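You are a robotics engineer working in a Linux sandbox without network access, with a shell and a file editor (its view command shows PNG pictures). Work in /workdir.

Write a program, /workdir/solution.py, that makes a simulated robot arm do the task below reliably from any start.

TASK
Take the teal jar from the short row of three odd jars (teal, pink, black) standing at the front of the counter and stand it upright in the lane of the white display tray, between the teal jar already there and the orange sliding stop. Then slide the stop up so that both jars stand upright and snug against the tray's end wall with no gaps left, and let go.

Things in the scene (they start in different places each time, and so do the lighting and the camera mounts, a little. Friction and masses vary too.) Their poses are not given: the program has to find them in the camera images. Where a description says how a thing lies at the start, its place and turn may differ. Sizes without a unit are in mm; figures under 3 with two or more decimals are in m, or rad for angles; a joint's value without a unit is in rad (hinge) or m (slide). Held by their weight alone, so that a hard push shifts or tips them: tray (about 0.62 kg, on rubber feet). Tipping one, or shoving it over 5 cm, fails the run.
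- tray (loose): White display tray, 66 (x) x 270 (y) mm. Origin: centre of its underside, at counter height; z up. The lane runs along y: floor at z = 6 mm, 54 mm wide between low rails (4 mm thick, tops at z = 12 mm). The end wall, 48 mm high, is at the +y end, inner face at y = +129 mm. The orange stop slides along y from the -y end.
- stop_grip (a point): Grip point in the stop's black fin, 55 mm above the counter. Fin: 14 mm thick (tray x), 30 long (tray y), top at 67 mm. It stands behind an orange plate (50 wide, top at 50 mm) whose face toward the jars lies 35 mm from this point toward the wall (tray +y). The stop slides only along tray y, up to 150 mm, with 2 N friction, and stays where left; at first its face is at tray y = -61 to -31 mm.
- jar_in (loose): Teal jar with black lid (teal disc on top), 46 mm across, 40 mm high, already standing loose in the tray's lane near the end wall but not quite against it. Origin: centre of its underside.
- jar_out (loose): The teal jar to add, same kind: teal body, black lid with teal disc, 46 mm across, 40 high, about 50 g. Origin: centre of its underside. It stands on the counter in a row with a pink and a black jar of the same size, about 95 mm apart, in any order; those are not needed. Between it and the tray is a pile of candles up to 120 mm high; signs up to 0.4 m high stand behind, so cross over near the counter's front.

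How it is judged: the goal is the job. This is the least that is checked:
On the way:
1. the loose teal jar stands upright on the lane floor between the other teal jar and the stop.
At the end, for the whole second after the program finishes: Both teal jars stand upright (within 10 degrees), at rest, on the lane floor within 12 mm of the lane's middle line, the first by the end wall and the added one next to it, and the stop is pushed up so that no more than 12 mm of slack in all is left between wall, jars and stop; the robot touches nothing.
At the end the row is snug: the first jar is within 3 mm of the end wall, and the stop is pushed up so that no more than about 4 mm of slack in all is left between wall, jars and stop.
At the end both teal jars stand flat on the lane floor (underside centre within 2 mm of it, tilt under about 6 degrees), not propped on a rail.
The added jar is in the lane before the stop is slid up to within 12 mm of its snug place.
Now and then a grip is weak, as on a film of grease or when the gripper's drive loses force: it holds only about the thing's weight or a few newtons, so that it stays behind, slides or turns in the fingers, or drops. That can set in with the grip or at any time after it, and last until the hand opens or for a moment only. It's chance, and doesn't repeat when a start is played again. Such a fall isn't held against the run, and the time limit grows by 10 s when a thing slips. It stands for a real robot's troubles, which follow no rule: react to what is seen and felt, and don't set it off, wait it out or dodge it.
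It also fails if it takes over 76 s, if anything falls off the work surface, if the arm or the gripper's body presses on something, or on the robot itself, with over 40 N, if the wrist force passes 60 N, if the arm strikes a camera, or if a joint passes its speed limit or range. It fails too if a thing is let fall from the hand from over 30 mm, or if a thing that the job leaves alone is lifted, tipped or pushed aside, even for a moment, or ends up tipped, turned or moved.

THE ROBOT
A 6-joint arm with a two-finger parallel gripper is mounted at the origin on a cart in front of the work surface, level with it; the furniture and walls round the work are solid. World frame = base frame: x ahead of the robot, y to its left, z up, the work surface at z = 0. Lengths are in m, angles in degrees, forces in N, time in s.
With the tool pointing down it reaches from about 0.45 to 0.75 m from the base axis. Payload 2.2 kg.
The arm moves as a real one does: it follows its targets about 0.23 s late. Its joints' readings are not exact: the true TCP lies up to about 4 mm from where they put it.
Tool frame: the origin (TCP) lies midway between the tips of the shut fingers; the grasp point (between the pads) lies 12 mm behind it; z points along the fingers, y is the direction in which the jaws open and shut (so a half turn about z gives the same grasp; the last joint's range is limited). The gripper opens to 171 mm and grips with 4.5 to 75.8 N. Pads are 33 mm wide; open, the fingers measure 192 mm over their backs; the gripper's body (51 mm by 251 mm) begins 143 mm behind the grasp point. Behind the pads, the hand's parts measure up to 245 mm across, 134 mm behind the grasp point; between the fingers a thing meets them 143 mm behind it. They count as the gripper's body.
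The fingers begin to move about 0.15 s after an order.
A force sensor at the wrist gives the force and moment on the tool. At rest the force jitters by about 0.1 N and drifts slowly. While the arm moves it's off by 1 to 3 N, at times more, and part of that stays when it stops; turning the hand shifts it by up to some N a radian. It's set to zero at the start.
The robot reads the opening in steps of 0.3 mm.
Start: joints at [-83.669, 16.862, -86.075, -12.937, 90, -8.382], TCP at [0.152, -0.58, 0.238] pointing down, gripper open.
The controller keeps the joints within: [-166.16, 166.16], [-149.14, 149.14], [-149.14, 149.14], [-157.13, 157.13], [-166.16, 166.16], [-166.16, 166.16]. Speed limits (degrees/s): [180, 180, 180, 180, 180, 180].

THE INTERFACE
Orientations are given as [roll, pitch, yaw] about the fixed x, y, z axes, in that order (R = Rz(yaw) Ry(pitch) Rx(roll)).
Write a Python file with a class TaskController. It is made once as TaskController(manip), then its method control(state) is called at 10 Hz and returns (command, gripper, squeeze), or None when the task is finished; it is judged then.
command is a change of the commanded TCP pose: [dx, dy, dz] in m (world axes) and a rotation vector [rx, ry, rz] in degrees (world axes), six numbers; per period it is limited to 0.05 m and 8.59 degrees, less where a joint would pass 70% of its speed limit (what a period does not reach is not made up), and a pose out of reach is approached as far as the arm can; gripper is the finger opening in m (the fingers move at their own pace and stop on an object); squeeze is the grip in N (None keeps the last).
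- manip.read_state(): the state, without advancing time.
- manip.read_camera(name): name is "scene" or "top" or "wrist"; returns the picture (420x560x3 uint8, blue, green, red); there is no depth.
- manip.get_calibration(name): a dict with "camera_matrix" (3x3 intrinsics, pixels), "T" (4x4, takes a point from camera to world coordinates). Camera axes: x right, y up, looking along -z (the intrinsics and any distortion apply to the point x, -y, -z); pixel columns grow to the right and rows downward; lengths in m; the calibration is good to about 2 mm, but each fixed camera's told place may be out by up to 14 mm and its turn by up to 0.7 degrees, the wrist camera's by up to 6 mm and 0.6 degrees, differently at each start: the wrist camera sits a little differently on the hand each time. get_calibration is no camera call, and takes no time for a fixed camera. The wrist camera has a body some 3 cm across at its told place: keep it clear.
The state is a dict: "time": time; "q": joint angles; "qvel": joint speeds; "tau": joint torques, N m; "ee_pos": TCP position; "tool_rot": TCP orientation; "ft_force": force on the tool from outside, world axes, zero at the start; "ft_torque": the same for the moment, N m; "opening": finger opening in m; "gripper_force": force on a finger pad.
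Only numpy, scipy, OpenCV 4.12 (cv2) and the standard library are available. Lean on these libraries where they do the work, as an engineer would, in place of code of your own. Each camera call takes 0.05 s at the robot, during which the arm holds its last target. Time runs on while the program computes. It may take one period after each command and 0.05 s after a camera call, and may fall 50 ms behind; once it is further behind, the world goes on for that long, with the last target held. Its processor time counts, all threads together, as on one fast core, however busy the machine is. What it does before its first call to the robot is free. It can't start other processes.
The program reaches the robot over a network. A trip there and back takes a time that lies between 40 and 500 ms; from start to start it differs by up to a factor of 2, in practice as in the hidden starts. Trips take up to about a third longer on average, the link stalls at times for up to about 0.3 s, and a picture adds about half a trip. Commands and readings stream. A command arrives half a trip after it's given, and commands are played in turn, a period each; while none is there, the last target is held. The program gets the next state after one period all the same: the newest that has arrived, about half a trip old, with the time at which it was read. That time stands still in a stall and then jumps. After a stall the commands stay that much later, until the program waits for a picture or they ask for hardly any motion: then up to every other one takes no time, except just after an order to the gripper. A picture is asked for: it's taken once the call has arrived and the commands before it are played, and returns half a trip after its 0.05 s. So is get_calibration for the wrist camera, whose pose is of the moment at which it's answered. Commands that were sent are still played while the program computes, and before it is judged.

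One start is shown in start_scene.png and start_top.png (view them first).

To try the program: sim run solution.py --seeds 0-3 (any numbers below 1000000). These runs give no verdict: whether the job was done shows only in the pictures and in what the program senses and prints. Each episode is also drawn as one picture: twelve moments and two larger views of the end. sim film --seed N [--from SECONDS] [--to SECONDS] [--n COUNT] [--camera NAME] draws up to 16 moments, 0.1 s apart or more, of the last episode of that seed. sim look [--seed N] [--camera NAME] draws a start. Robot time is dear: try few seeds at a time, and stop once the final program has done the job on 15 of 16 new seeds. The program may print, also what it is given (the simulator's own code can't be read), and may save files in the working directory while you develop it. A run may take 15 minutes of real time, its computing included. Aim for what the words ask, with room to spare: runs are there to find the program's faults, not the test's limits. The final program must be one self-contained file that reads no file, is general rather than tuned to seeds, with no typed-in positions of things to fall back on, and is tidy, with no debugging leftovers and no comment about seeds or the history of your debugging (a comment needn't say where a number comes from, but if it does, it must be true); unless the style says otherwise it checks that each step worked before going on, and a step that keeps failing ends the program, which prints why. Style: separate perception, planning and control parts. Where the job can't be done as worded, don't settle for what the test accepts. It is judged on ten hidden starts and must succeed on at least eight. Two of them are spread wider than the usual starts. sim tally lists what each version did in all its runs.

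View /workdir/start_scene.png

View /workdir/start_top.png

```bash
cd /workdir; ls -la; sim --help; sim run --help; sim look --help; sim film --help; nproc; python3 -V
```

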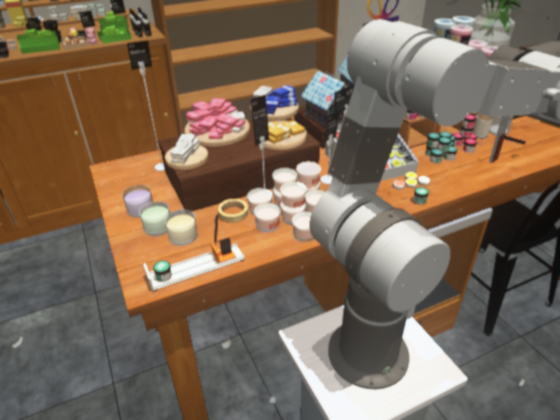

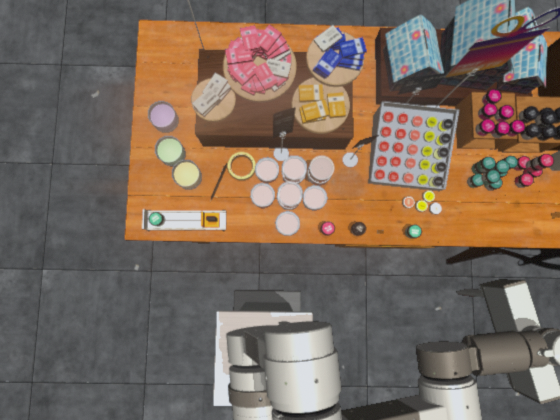

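```text
total 624
drwxr-xr-x  3 agent agent   4096 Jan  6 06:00 .
drwxr-xr-x 23 root  root    4096 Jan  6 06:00 ..
drwxr-xr-x  2 agent agent   4096 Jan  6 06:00 pics
-rw-r--r--  1 agent agent 290025 Jan  1  1970 start_scene.png
-rw-r--r--  1 agent agent 335553 Jan  1  1970 start_top.png
usage: sim [-h] {run,look,film,tally} ...

positional arguments:
  {run,look,film,tally}

options:
  -h, --help            show this help message and exit
usage: sim run [-h] [--seeds SEEDS] [--film] program

positional arguments:
  program

options:
  -h, --help     show this help message and exit
  --seeds SEEDS
  --film
usage: sim look [-h] [--seed SEED] [--camera CAMERA]

options:
  -h, --help       show this help message and exit
  --seed SEED
  --camera CAMERA
usage: sim film [-h] [--seed SEED] [--from START] [--to STOP] [--n N]
                [--camera CAMERA]

options:
  -h, --help       show this help message and exit
  --seed SEED
  --from START
  --to STOP
  --n N
  --camera CAMERA
4
Python 3.13.15
```

```bash
cd /workdir; ls pics; sim tally; for s in 0 1 2 3 4 5; do sim look --seed $s --camera top; done; sim look --seed 0 --camera wrist; ls pics; python3 -c "import cv2,scipy,numpy;print(cv2.__version__,scipy.__version__,numpy.__version__)"
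```

```text
no runs yet
picture: /workdir/pics/look_1.png
picture: /workdir/pics/look_2.png
picture: /workdir/pics/look_3.png
picture: /workdir/pics/look_4.png
picture: /workdir/pics/look_5.png
picture: /workdir/pics/look_6.png
picture: /workdir/pics/look_7.png
look_1.png
look_2.png
look_3.png
look_4.png
look_5.png
look_6.png
look_7.png
4.12.0 1.16.1 2.3.5
```

```bash
cd /workdir; python3 -c "
import cv2,numpy as np
I=[cv2.imread(f'pics/look_{i}.png') for i in range(1,8)]
print([i.shape for i in I])
cv2.imwrite('m.png',np.vstack([np.hstack(I[0:3]),np.hstack(I[3:6])]))"
```

View /workdir/m.png

View /workdir/pics/look_7.png

```text
[(420, 560, 3), (420, 560, 3), (420, 560, 3), (420, 560, 3), (420, 560, 3), (420, 560, 3), (420, 560, 3)]
```

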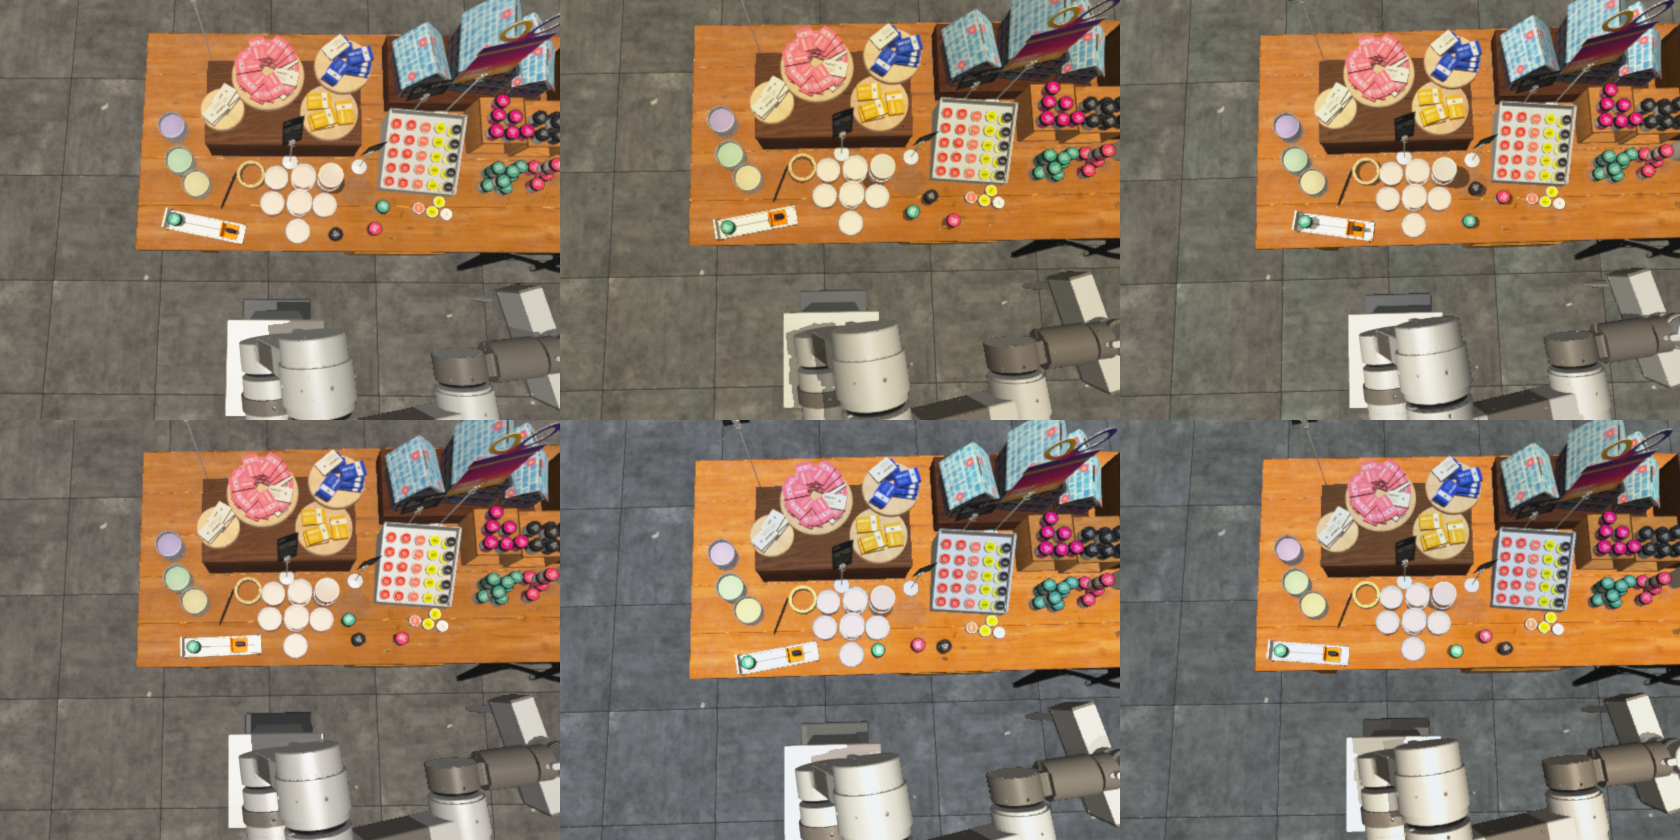

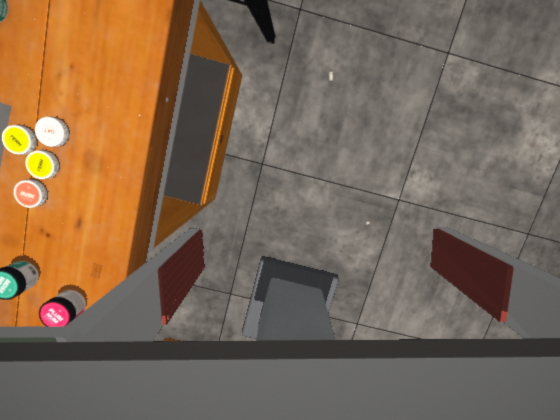

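```bash
cd /workdir; mkdir -p dev d; cat > dev/probe0.py <<'E'
import numpy as np, cv2, pickle
np.set_printoptions(precision=4,suppress=True,linewidth=150)
class TaskController:
    def __init__(s,m):
        s.m=m; s.k=0
        print(m.read_state())
        D={}
        for n in ('scene','top','wrist'):
            c=m.get_calibration(n); print(n,c, m.read_state()['time'])
            D[n]=(c,m.read_camera(n)); print(m.read_state()['time'])
        D['st']=m.read_state()
        pickle.dump(D,open('/workdir/d/p0.pkl','wb'))
    def control(s,st):
        s.k+=1
        print(round(st['time'],3),st['ee_pos'],st['opening'],st['ft_force'])
        if s.k>20: return None
        return ([0,0,0.01 if s.k<6 else 0,0,0,0],0.08,20)
E
sim run dev/probe0.py --seeds 0; ls pics d
```

```text
seed 0: ran (4.13 s)
  peaks (forces smoothed over 0.04 s; joint_speed as a share of its limit): {'wrist_N': 1.09, 'joint_speed': 0.1}
  printed:
    {'time': 0.0, 'q': array([-83.6732,  16.8643, -86.0814, -12.619 ,  90.007 ,  -8.3826]), 'qvel': array([-0.1306, -0.0344, -0.008 , -0.0456, -0.1578,  0.0103]), 'tau': array([  0.036 , -46.0489,  30.3913,  -6.3781,  -0.0601,   0.0179]), 'ee_pos': array([ 0.1522, -0.5785,  0.2372]), 'tool_rot': array([-179.9454,    0.3222,  -75.2906]), 'ft_force': array([0., 0., 0.]), 'ft_torque': array([-0.    , -0.0004,  0.0003]), 'gripper_force': 0.0, 'opening': 0.17140999999999998}
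    scene {'camera_matrix': array([[452.0484,   0.    , 277.5164],
           [  0.    , 452.0484, 208.913 ],
           [  0.    ,   0.    ,   1.    ]]), 'T': array([[-0.4686,  0.5267, -0.7092, -0.4906],
           [-0.883 , -0.3033,  0.3582,  0.4363],
           [-0.0264,  0.7941,  0.6072,  0.8747],
           [ 0.    ,  0.    ,  0.    ,  1.    ]])} 0.0
    0.15
    top {'camera_matrix': array([[399.686 ,   0.    , 279.2464],
           [  0.    , 399.686 , 213.2124],
           [  0.    ,   0.    ,   1.    ]]), 'T': array([[-0.0031,  0.9893, -0.146 ,  0.313 ],
           [-1.    , -0.0028,  0.0019, -0.0076],
           [ 0.0014,  0.146 ,  0.9893,  1.3674],
           [ 0.    ,  0.    ,  0.    ,  1.    ]])} 0.15
    0.375
    wrist {'camera_matrix': array([[326.8795,   0.    , 285.6724],
           [  0.    , 326.8795, 214.328 ],
           [  0.    ,   0.    ,   1.    ]]), 'T': array([[-0.9671,  0.2495,  0.0496,  0.1922],
           [-0.2543, -0.9471, -0.1956, -0.641 ],
           [-0.0019, -0.2018,  0.9794,  0.4751],
           [ 0.    ,  0.    ,  0.    ,  1.    ]])} 0.5
    0.6917
    0.692 [ 0.1522 -0.5786  0.2372] 0.17140999999999998 [-0.1428 -0.1271  0.0139]
    0.8 [ 0.1522 -0.5786  0.2372] 0.17140999999999998 [-0.1404 -0.0873  0.1058]
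    0.917 [ 0.1522 -0.5786  0.2373] 0.17140999999999998 [-0.0063 -0.1562 -0.3621]
    1.008 [ 0.1521 -0.5784  0.2392] 0.16988499999999998 [ 0.294   0.2787 -1.4982]
    1.108 [ 0.1523 -0.5795  0.2468] 0.15982 [ 0.0916  0.2995 -0.625 ]
    1.208 [ 0.1524 -0.5804  0.2565] 0.147315 [ 0.5966  0.7376 -0.3018]
    1.308 [ 0.1524 -0.5805  0.2658] 0.13450499999999999 [-1.1286  0.3359 -0.4471]
    1.392 [ 0.1524 -0.5805  0.2739] 0.124135 [-0.05    0.7781 -0.6122]
    1.5 [ 0.1525 -0.5814  0.2834] 0.11041 [0.1566 0.4667 1.0076]
    1.608 [ 0.1524 -0.5807  0.2864] 0.09638 [-0.0597  0.4896  0.3533]
    1.708 [ 0.1523 -0.58    0.2867] 0.08417999999999999 [ 0.1195  0.2965 -0.3837]
    1.808 [ 0.1524 -0.5802  0.2876] 0.08052 [ 0.0738  0.2159 -0.2714]
    1.908 [ 0.1524 -0.5802  0.2879] 0.07991 [ 0.1795  0.058  -0.3162]
    2.008 [ 0.1523 -0.5802  0.288 ] 0.07991 [ 0.2255  0.1551 -0.2725]
    2.108 [ 0.1523 -0.5803  0.2882] 0.07991 [ 0.0594  0.1918 -0.3794]
    2.208 [ 0.1523 -0.5803  0.2883] 0.07991 [-0.1607  0.2541 -0.3655]
    2.308 [ 0.1523 -0.5803  0.2884] 0.07991 [-0.0016  0.3303 -0.3153]
    2.408 [ 0.1523 -0.5803  0.2884] 0.07991 [ 0.087   0.2239 -0.4713]
    2.508 [ 0.1523 -0.5803  0.2885] 0.07991 [-0.0676  0.2078 -0.4746]
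    2.6 [ 0.1523 -0.5803  0.2885] 0.07991 [ 0.0165  0.2617 -0.3529]
    2.708 [ 0.1523 -0.5803  0.2885] 0.07991 [ 0.0268  0.1937 -0.3786]
seed 0 drawn, picture: /workdir/pics/film_1_0.png
1 run
d:
p0.pkl

pics:
film_1_0.png
look_1.png
look_2.png
look_3.png
look_4.png
look_5.png
look_6.png
look_7.png
```

```bash
cd /workdir; cat > dev/a.py <<'E'
import numpy as np, cv2, pickle
from scipy.spatial.transform import Rotation as Rot
np.set_printoptions(precision=4,suppress=True,linewidth=150)
D=pickle.load(open('d/p0.pkl','rb'))
st=D['st']; R=Rot.from_euler('xyz',st['tool_rot'],degrees=True).as_matrix()
T=np.eye(4);T[:3,:3]=R;T[:3,3]=st['ee_pos']
print(T); print(np.linalg.inv(T)@D['wrist'][0]['T'])
c,im=D['top']
def rect(c,im,z,x0,x1,y0,y1,res):
    xs=np.arange(x1,x0,-res); ys=np.arange(y1,y0,-res)
    Y,X=np.meshgrid(ys,xs); P=np.stack([X,Y,0*X+z],-1)
    p=(P-c['T'][:3,3])@c['T'][:3,:3]; K=c['camera_matrix']
    u=K[0,0]*p[...,0]/-p[...,2]+K[0,2]; v=K[1,1]*p[...,1]/p[...,2]+K[1,2]
    return cv2.remap(im,u.astype('f4'),v.astype('f4'),cv2.INTER_CUBIC)
r=rect(c,im,0.02,0.3,0.9,-0.8,0.6,0.001)
for x in np.arange(0.3,0.91,0.1): cv2.putText(r,f'{x:.1f}-',(0,int((0.9-x)*1000)+4),0,0.5,(255,255,255))
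for y in np.arange(-0.7,0.6,0.1): cv2.putText(r,f'|{y:.1f}',(int((0.6-y)*1000)-2,590),0,0.5,(255,255,255))
cv2.imwrite('m.png',r)
cv2.imwrite('m2.png',cv2.resize(D['scene'][1],None,fx=2.5,fy=2.5,interpolation=cv2.INTER_CUBIC))
E
python3 dev/a.py
```

View /workdir/m.png

View /workdir/m2.png

View /workdir/pics/film_1_0.png

```text
[[ 0.2539 -0.9672 -0.0005  0.1522]
 [-0.9672 -0.2539  0.0056 -0.5786]
 [-0.0055 -0.0009 -1.      0.2372]
 [ 0.      0.      0.      1.    ]]
[[ 0.0004  0.9805  0.1964  0.0692]
 [ 1.     -0.0006  0.0008 -0.0231]
 [ 0.0009  0.1964 -0.9805 -0.2382]
 [ 0.      0.      0.      1.    ]]
```

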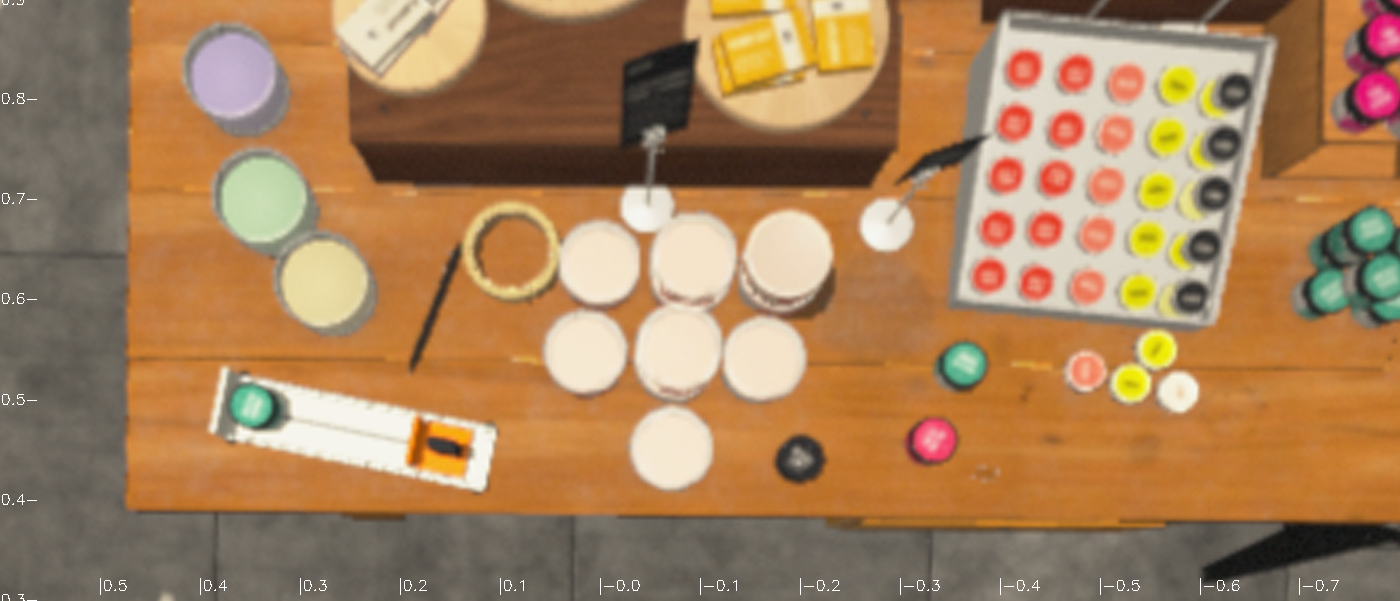

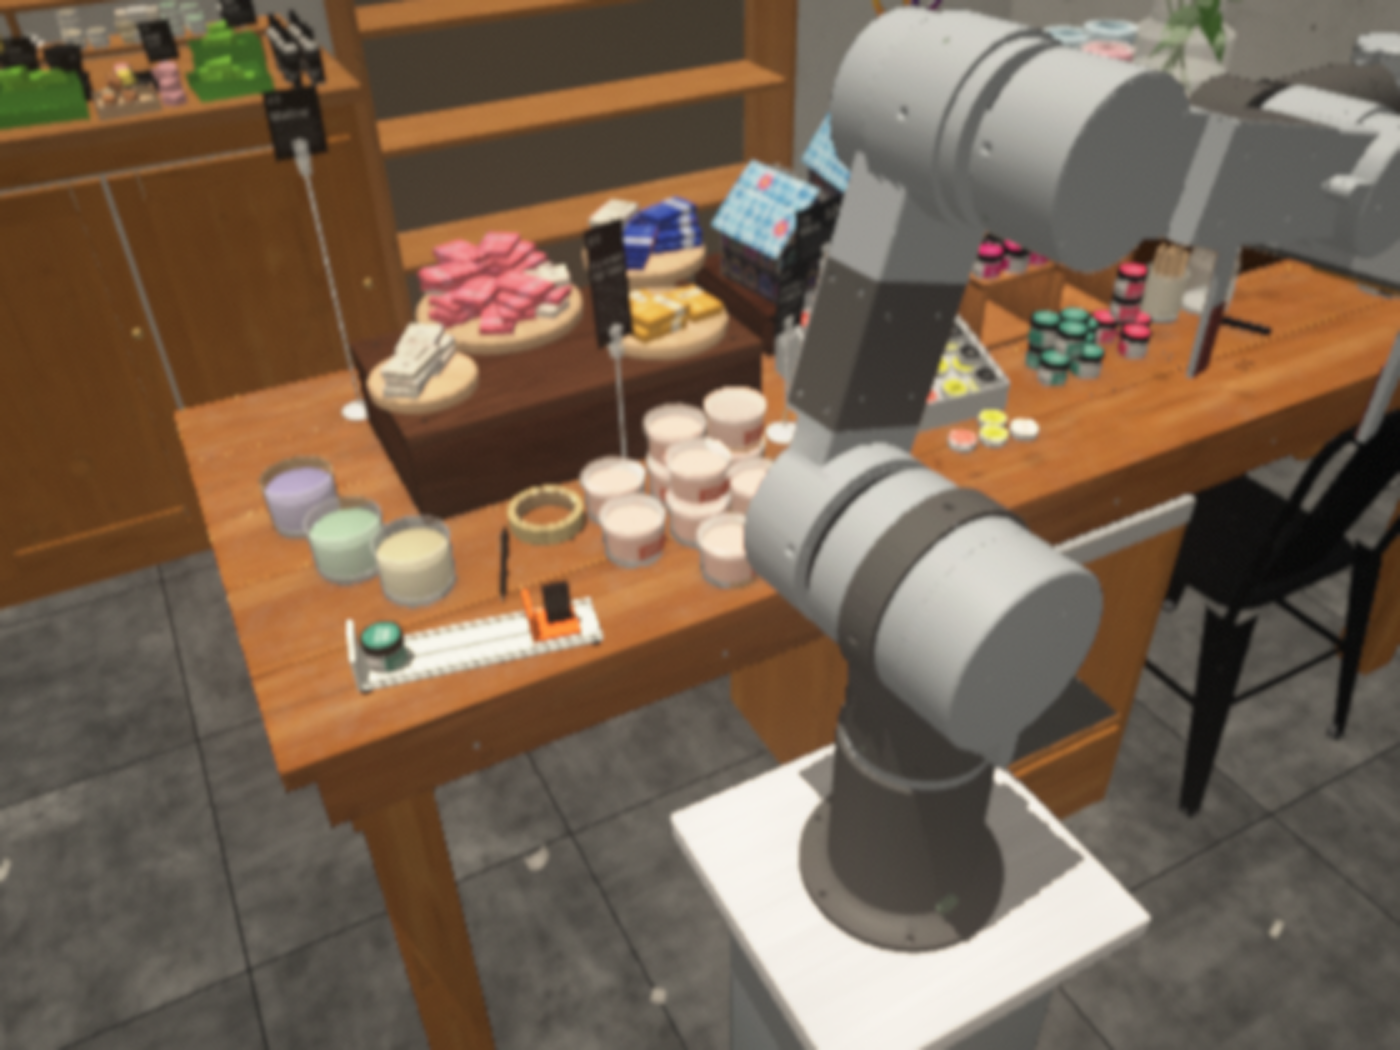

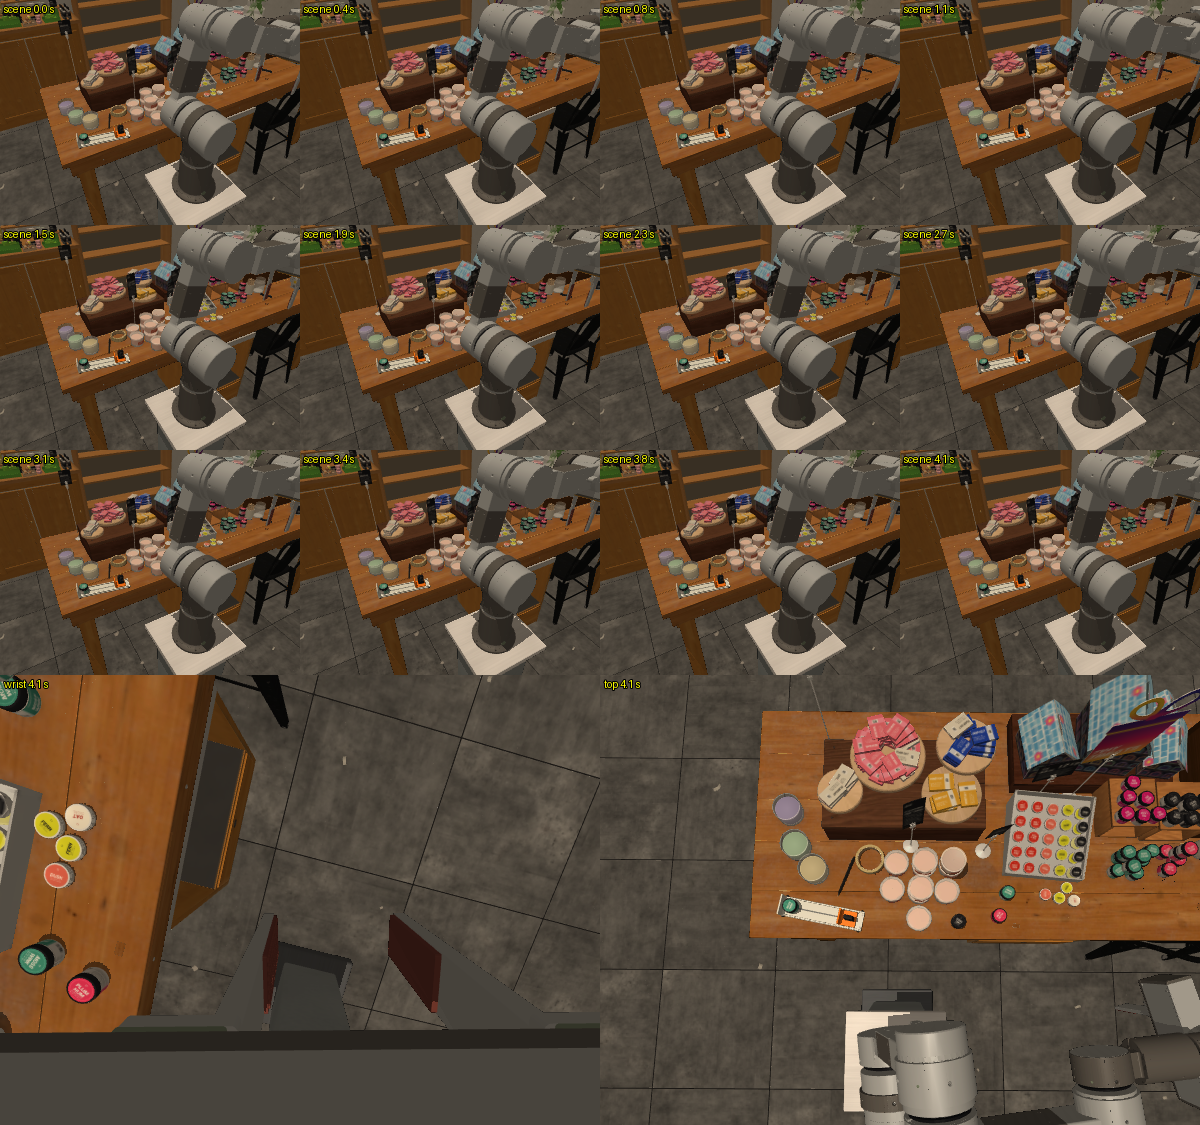

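```bash
cd /workdir; mkdir -p looks; for s in $(seq 0 39); do p=$(sim look --seed $s --camera top | awk '{print $2}'); cp $p looks/top_$s.png; done; python3 -c "
import cv2,numpy as np
I=[cv2.imread(f'looks/top_{i}.png')[120:270,110:510] for i in range(40)]
cv2.imwrite('m.png',np.vstack([np.hstack(I[4*r:4*r+4]) for r in range(10)]))"; sim tally
```

View /workdir/m.png

```text
version 1, dev/probe0.py: 1 runs, on seeds 0; peak wrist force 1 N, highest fall 0 mm, largest shift of a thing to be left alone 0 mm
The program as it stands hasn't run.
```

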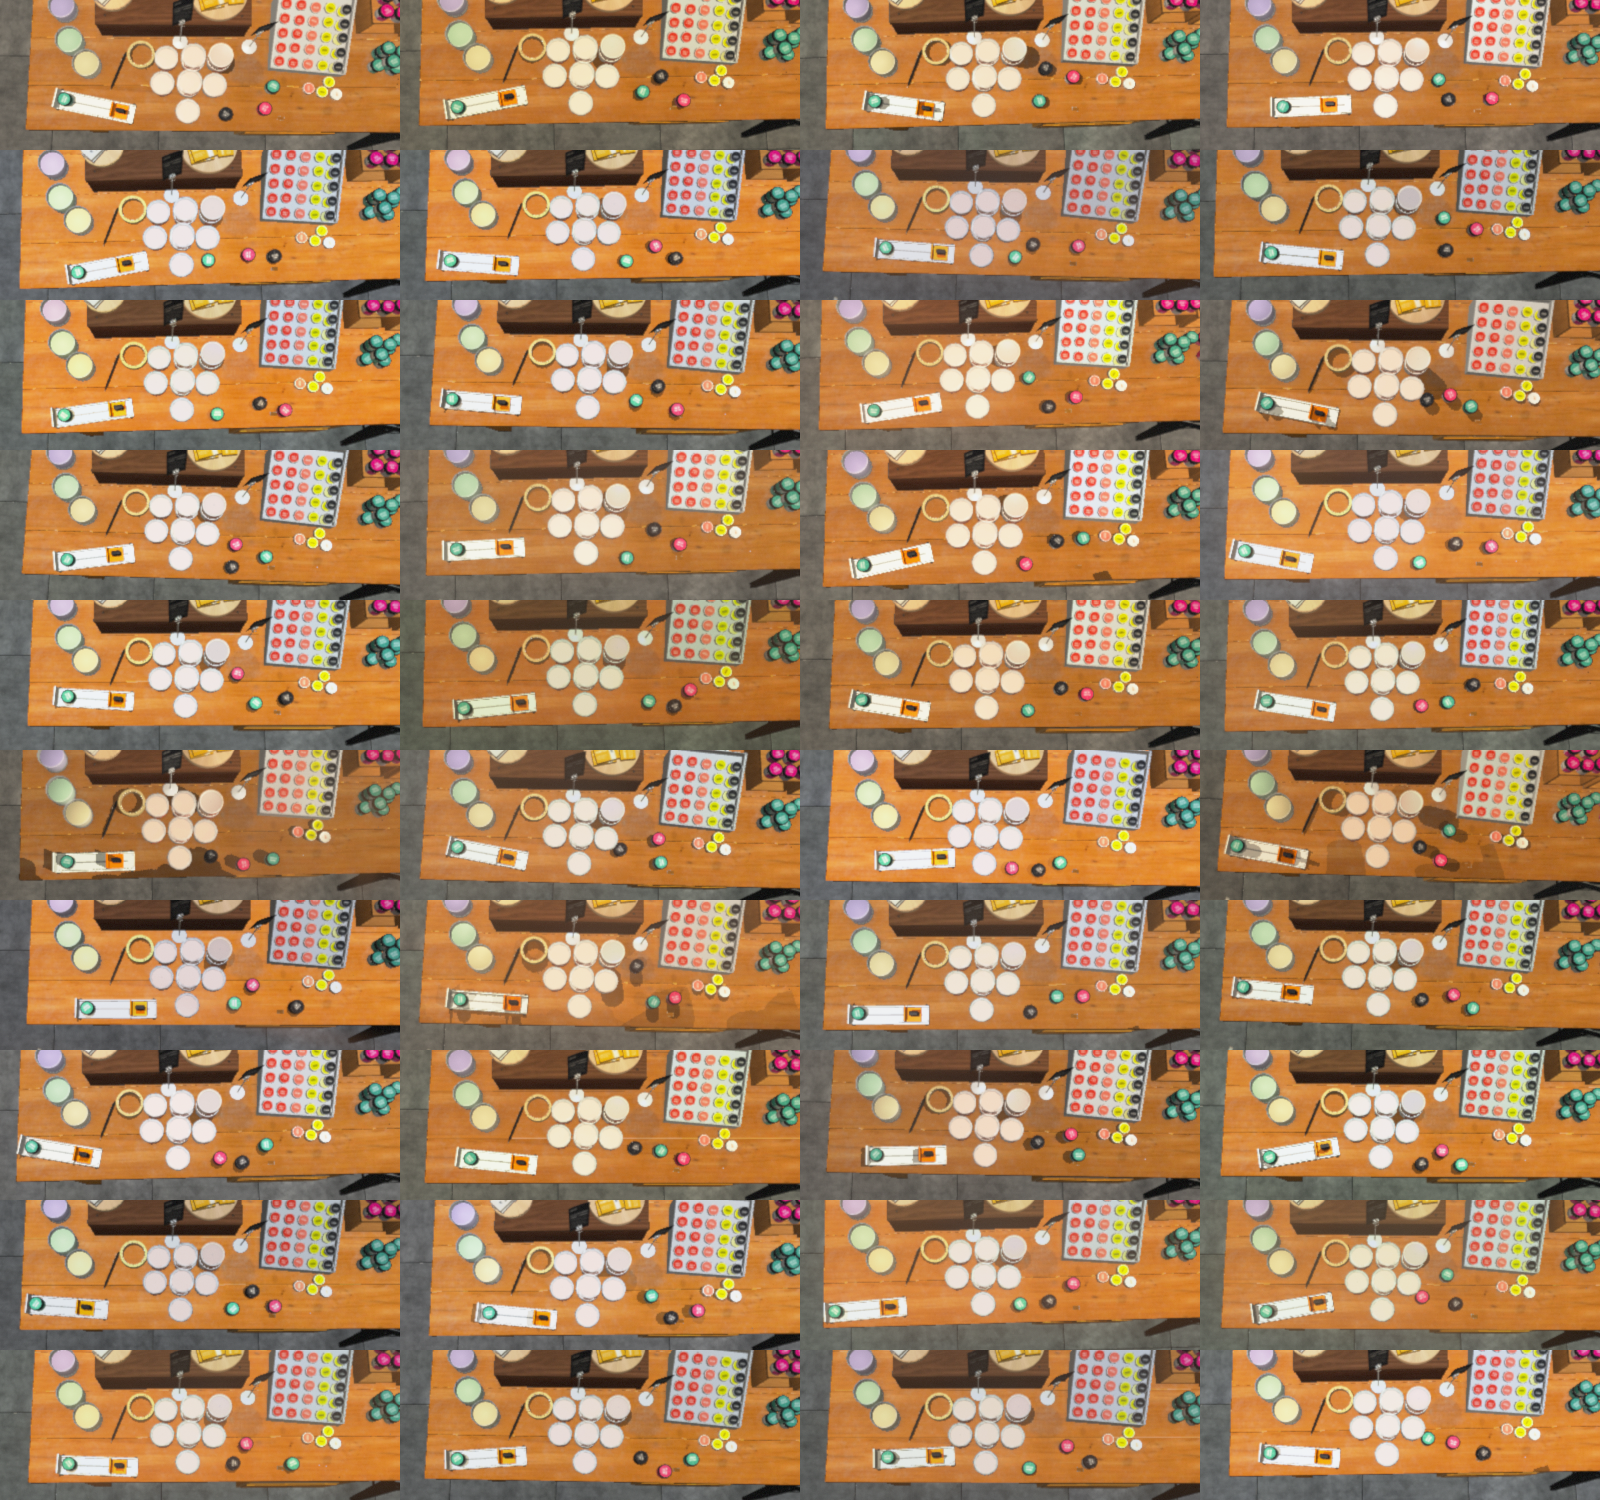

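```bash
cd /workdir; cat > dev/probe1.py <<'E'
import numpy as np, cv2, pickle
from scipy.spatial.transform import Rotation as Rot
np.set_printoptions(precision=4,suppress=True,linewidth=150)
def RR(yaw): return Rot.from_euler('xyz',[180,0,yaw],degrees=True)
class TaskController:
    def __init__(s,m):
        s.m=m; st=m.read_state(); s.p=st['ee_pos'].copy(); s.yaw=st['tool_rot'][2]
        s.g=0.075; s.sq=20; s.log=[]; s.shots=[]; s.gen=s.run()
    def shot(s,tag,cams=('wrist',)):
        for n in cams:
            im=s.m.read_camera(n); c=s.m.get_calibration(n); s.shots.append((tag,n,im,c,s.m.read_state()))
    def move(s,p,yaw,v=0.25,w=8):
        p=np.array(p,float); d=p-s.p; dy=yaw-s.yaw
        n=int(max(np.linalg.norm(d)/v*15,abs(dy)/65*15,3))+1
        u=np.linspace(0,1,n+1); u=u*u*(3-2*u)
        for a in np.diff(u): yield [*(d*a),0,0,dy*a]
        s.p=p; s.yaw=yaw
        for i in range(w): yield [0]*6
        if w: print(round(s.st['time'],1),p,yaw,'err',(s.st['ee_pos']-p)*1000,s.st['tool_rot'],s.st['q'],s.st['ft_force'])
    def wait(s,n):
        for i in range(n): yield [0]*6
    def run(s):
        s.shot('start',('wrist','top','scene'))
        yield from s.move([0.42,-0.40,0.2],-90,w=0)
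        yield from s.move([0.50,-0.365,0.13],-90); s.shot('h-90')
        yield from s.move([0.50,-0.365,0.13],0); s.shot('h0',('wrist','scene','top'))
        yield from s.move([0.535,-0.365,0.06],0); s.shot('low')
        # centre on the jar
        tag,n,im,c,st=s.shots[-1]
        h=cv2.cvtColor(im,cv2.COLOR_BGR2HSV); m=cv2.inRange(h,(70,80,40),(95,255,255))
        cs=cv2.findContours(m,0,1)[0]; cc=max(cs,key=cv2.contourArea); (u,v),r=cv2.minEnclosingCircle(cc)
        K=c['camera_matrix']; T=c['T']; d=T[:3,:3]@[(u-K[0,2])/K[0,0],-(v-K[1,2])/K[1,1],-1]
        J=T[:3,3]+d*(0.04-T[2,3])/d[2]; print('jar',J,r)
        yield from s.move([J[0],J[1],0.06],0); s.shot('low2')
        yield from s.move([J[0],J[1],0.016],0,v=0.08); s.shot('at')
        s.g=0.0; yield from s.wait(12); s.shot('grip',('wrist','scene')); print(s.st['opening'],s.st['gripper_force'])
        yield from s.move([J[0],J[1],0.11],0); s.shot('lift')
        yield from s.move([0.44,-0.25,0.11],20,w=0)
        yield from s.move([0.47,0.26,0.11],79); s.shot('tray',('wrist','scene','top'))
        yield from s.move([0.475,0.27,0.07],79); s.shot('tray2')
        yield from s.move([0.475,0.27,0.04],79); s.shot('tray3',('wrist','scene'))
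        yield from s.move([0.475,0.27,0.09],79,w=0)
        yield from s.move([0.475,0.27,0.09],-101); s.shot('tray4')
        pickle.dump((s.shots,s.log),open('/workdir/d/p1.pkl','wb'))
    def control(s,st):
        s.st=st
        try: c=next(s.gen)
        except StopIteration: return None
        s.log.append((st,c,s.g))
        return (c,s.g,s.sq)
E
sim run dev/probe1.py --seeds 0; python3 -c "
import pickle,cv2,numpy as np
from scipy.spatial.transform import Rotation as Rot
np.set_printoptions(precision=4,suppress=True,linewidth=150)
S,L=pickle.load(open('d/p1.pkl','rb'))
I=[]
for tag,n,im,c,st in S:
    im=im.copy();cv2.putText(im,tag,(5,410),0,0.7,(0,255,255),2);I.append(im)
    if n=='wrist':
        T=np.eye(4);T[:3,:3]=Rot.from_euler('xyz',st['tool_rot'],degrees=True).as_matrix();T[:3,3]=st['ee_pos']
        X=np.linalg.inv(T)@c['T'];print(tag,X[:3,3],X[:3,2])
W=[i for i,s in zip(I,S) if s[1]=='wrist']; O=[i for i,s in zip(I,S) if s[1]!='wrist']
print(len(W),len(O))
cv2.imwrite('m.png',np.vstack([np.hstack(W[3*r:3*r+3]) for r in range(4)]))
cv2.imwrite('m2.png',np.vstack([np.hstack(O[2+3*r:2+3*r+3]) for r in range(2)]))
"
```

View /workdir/m.png

View /workdir/m2.png

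```text
seed 0: ran (33.5 s)
  peaks (forces smoothed over 0.04 s; joint_speed as a share of its limit): {'wrist_N': 2.37, 'joint_speed': 0.35}
  printed:
    4.2 [ 0.5   -0.365  0.13 ] -90 err [ 0.0443 -2.1107  1.7319] [-179.9772   -0.0225  -90.0198] [-44.3885  27.6274 -93.5862 -31.2456  89.9998  45.6313] [0.0814 0.0811 0.0452]
    7.4 [ 0.5   -0.365  0.13 ] 0 err [ 0.2055 -1.7957  1.3104] [179.9991   0.      -0.0128] [-44.3567  27.6741 -93.5818 -31.2564  89.9993 -44.3439] [-0.9166 -0.1712 -0.1768]
    9.4 [ 0.535 -0.365  0.06 ] 0 err [ 0.2374 -1.996   1.8931] [179.9719  -0.03    -0.0014] [-42.1812  39.315  -90.3642 -39.7203  89.9994 -42.1798] [-0.717  -0.2613  0.0251]
    jar [ 0.5263 -0.3617  0.04  ] 24.399511337280273
    11.0 [ 0.5263 -0.3617  0.06  ] 0 err [ 0.25   -1.8121  1.2947] [179.9992  -0.       0.0039] [-42.4765  38.1183 -92.7511 -40.87    89.9994 -42.4805] [-0.5378 -0.2332  0.0171]
    13.0 [ 0.5263 -0.3617  0.016 ] 0 err [ 0.276  -1.8682  1.5016] [179.9885  -0.0114   0.0036] [-42.4786  43.6909 -93.8101 -47.5172  89.9992 -42.4821] [-0.5007 -0.2656  0.0759]
    0.045445 20.00072479248047
    16.5 [ 0.5263 -0.3617  0.11  ] 0 err [-0.0119 -1.646   0.6729] [-179.9674    0.0366    0.0007] [-42.4814  32.6975 -90.1064 -32.7549  89.9993 -42.4821] [-0.7157 -0.2068 -0.7035]
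    21.6 [0.47 0.26 0.11] 79 err [ 0.2278 -2.0007  1.329 ] [179.9988  -0.0001  78.9813] [  19.3689   17.0733 -114.6474  -41.7218   89.9994  -59.6124] [-0.4644 -0.6758 -0.6638]
    23.8 [0.475 0.27  0.07 ] 79 err [ 0.4217 -1.7562  1.7992] [179.964   -0.0208  79.0039] [  20.2146   24.0801 -115.088   -49.2097   89.9991  -58.7893] [-0.5535 -1.0612 -0.5172]
    25.6 [0.475 0.27  0.04 ] 79 err [ 0.4003 -1.7167  1.7222] [179.9699  -0.0168  79.0049] [  20.2196   28.8796 -116.2408  -55.1549   89.9988  -58.7853] [-0.5778 -0.9429 -0.719 ]
    31.7 [0.475 0.27  0.09 ] -101 err [ 0.1853 -1.7827  1.2872] [ 179.999    -0.0004 -100.9657] [  20.22     21.1962 -113.9916  -45.1868   90.0002  121.1857] [ 0.3208  0.0493 -0.7951]
seed 0 drawn, picture: /workdir/pics/film_2_0.png
1 run
start [ 0.0692 -0.0231 -0.2382] [ 0.1964  0.0008 -0.9805]
h-90 [ 0.0692 -0.0231 -0.2382] [ 0.1964  0.0008 -0.9805]
h0 [ 0.0692 -0.0231 -0.2382] [ 0.1964  0.0008 -0.9805]
low [ 0.0692 -0.0231 -0.2382] [ 0.1964  0.0008 -0.9805]
low2 [ 0.0692 -0.0231 -0.2382] [ 0.1964  0.0008 -0.9805]
at [ 0.0692 -0.0231 -0.2382] [ 0.1964  0.0008 -0.9805]
grip [ 0.0692 -0.0231 -0.2382] [ 0.1964  0.0008 -0.9805]
lift [ 0.0692 -0.0231 -0.2382] [ 0.1964  0.0008 -0.9805]
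tray [ 0.0692 -0.0231 -0.2382] [ 0.1964  0.0008 -0.9805]
tray2 [ 0.0692 -0.0231 -0.2382] [ 0.1964  0.0008 -0.9805]
tray3 [ 0.0692 -0.0231 -0.2382] [ 0.1964  0.0008 -0.9805]
tray4 [ 0.0692 -0.0231 -0.2382] [ 0.1964  0.0008 -0.9805]
12 8
```

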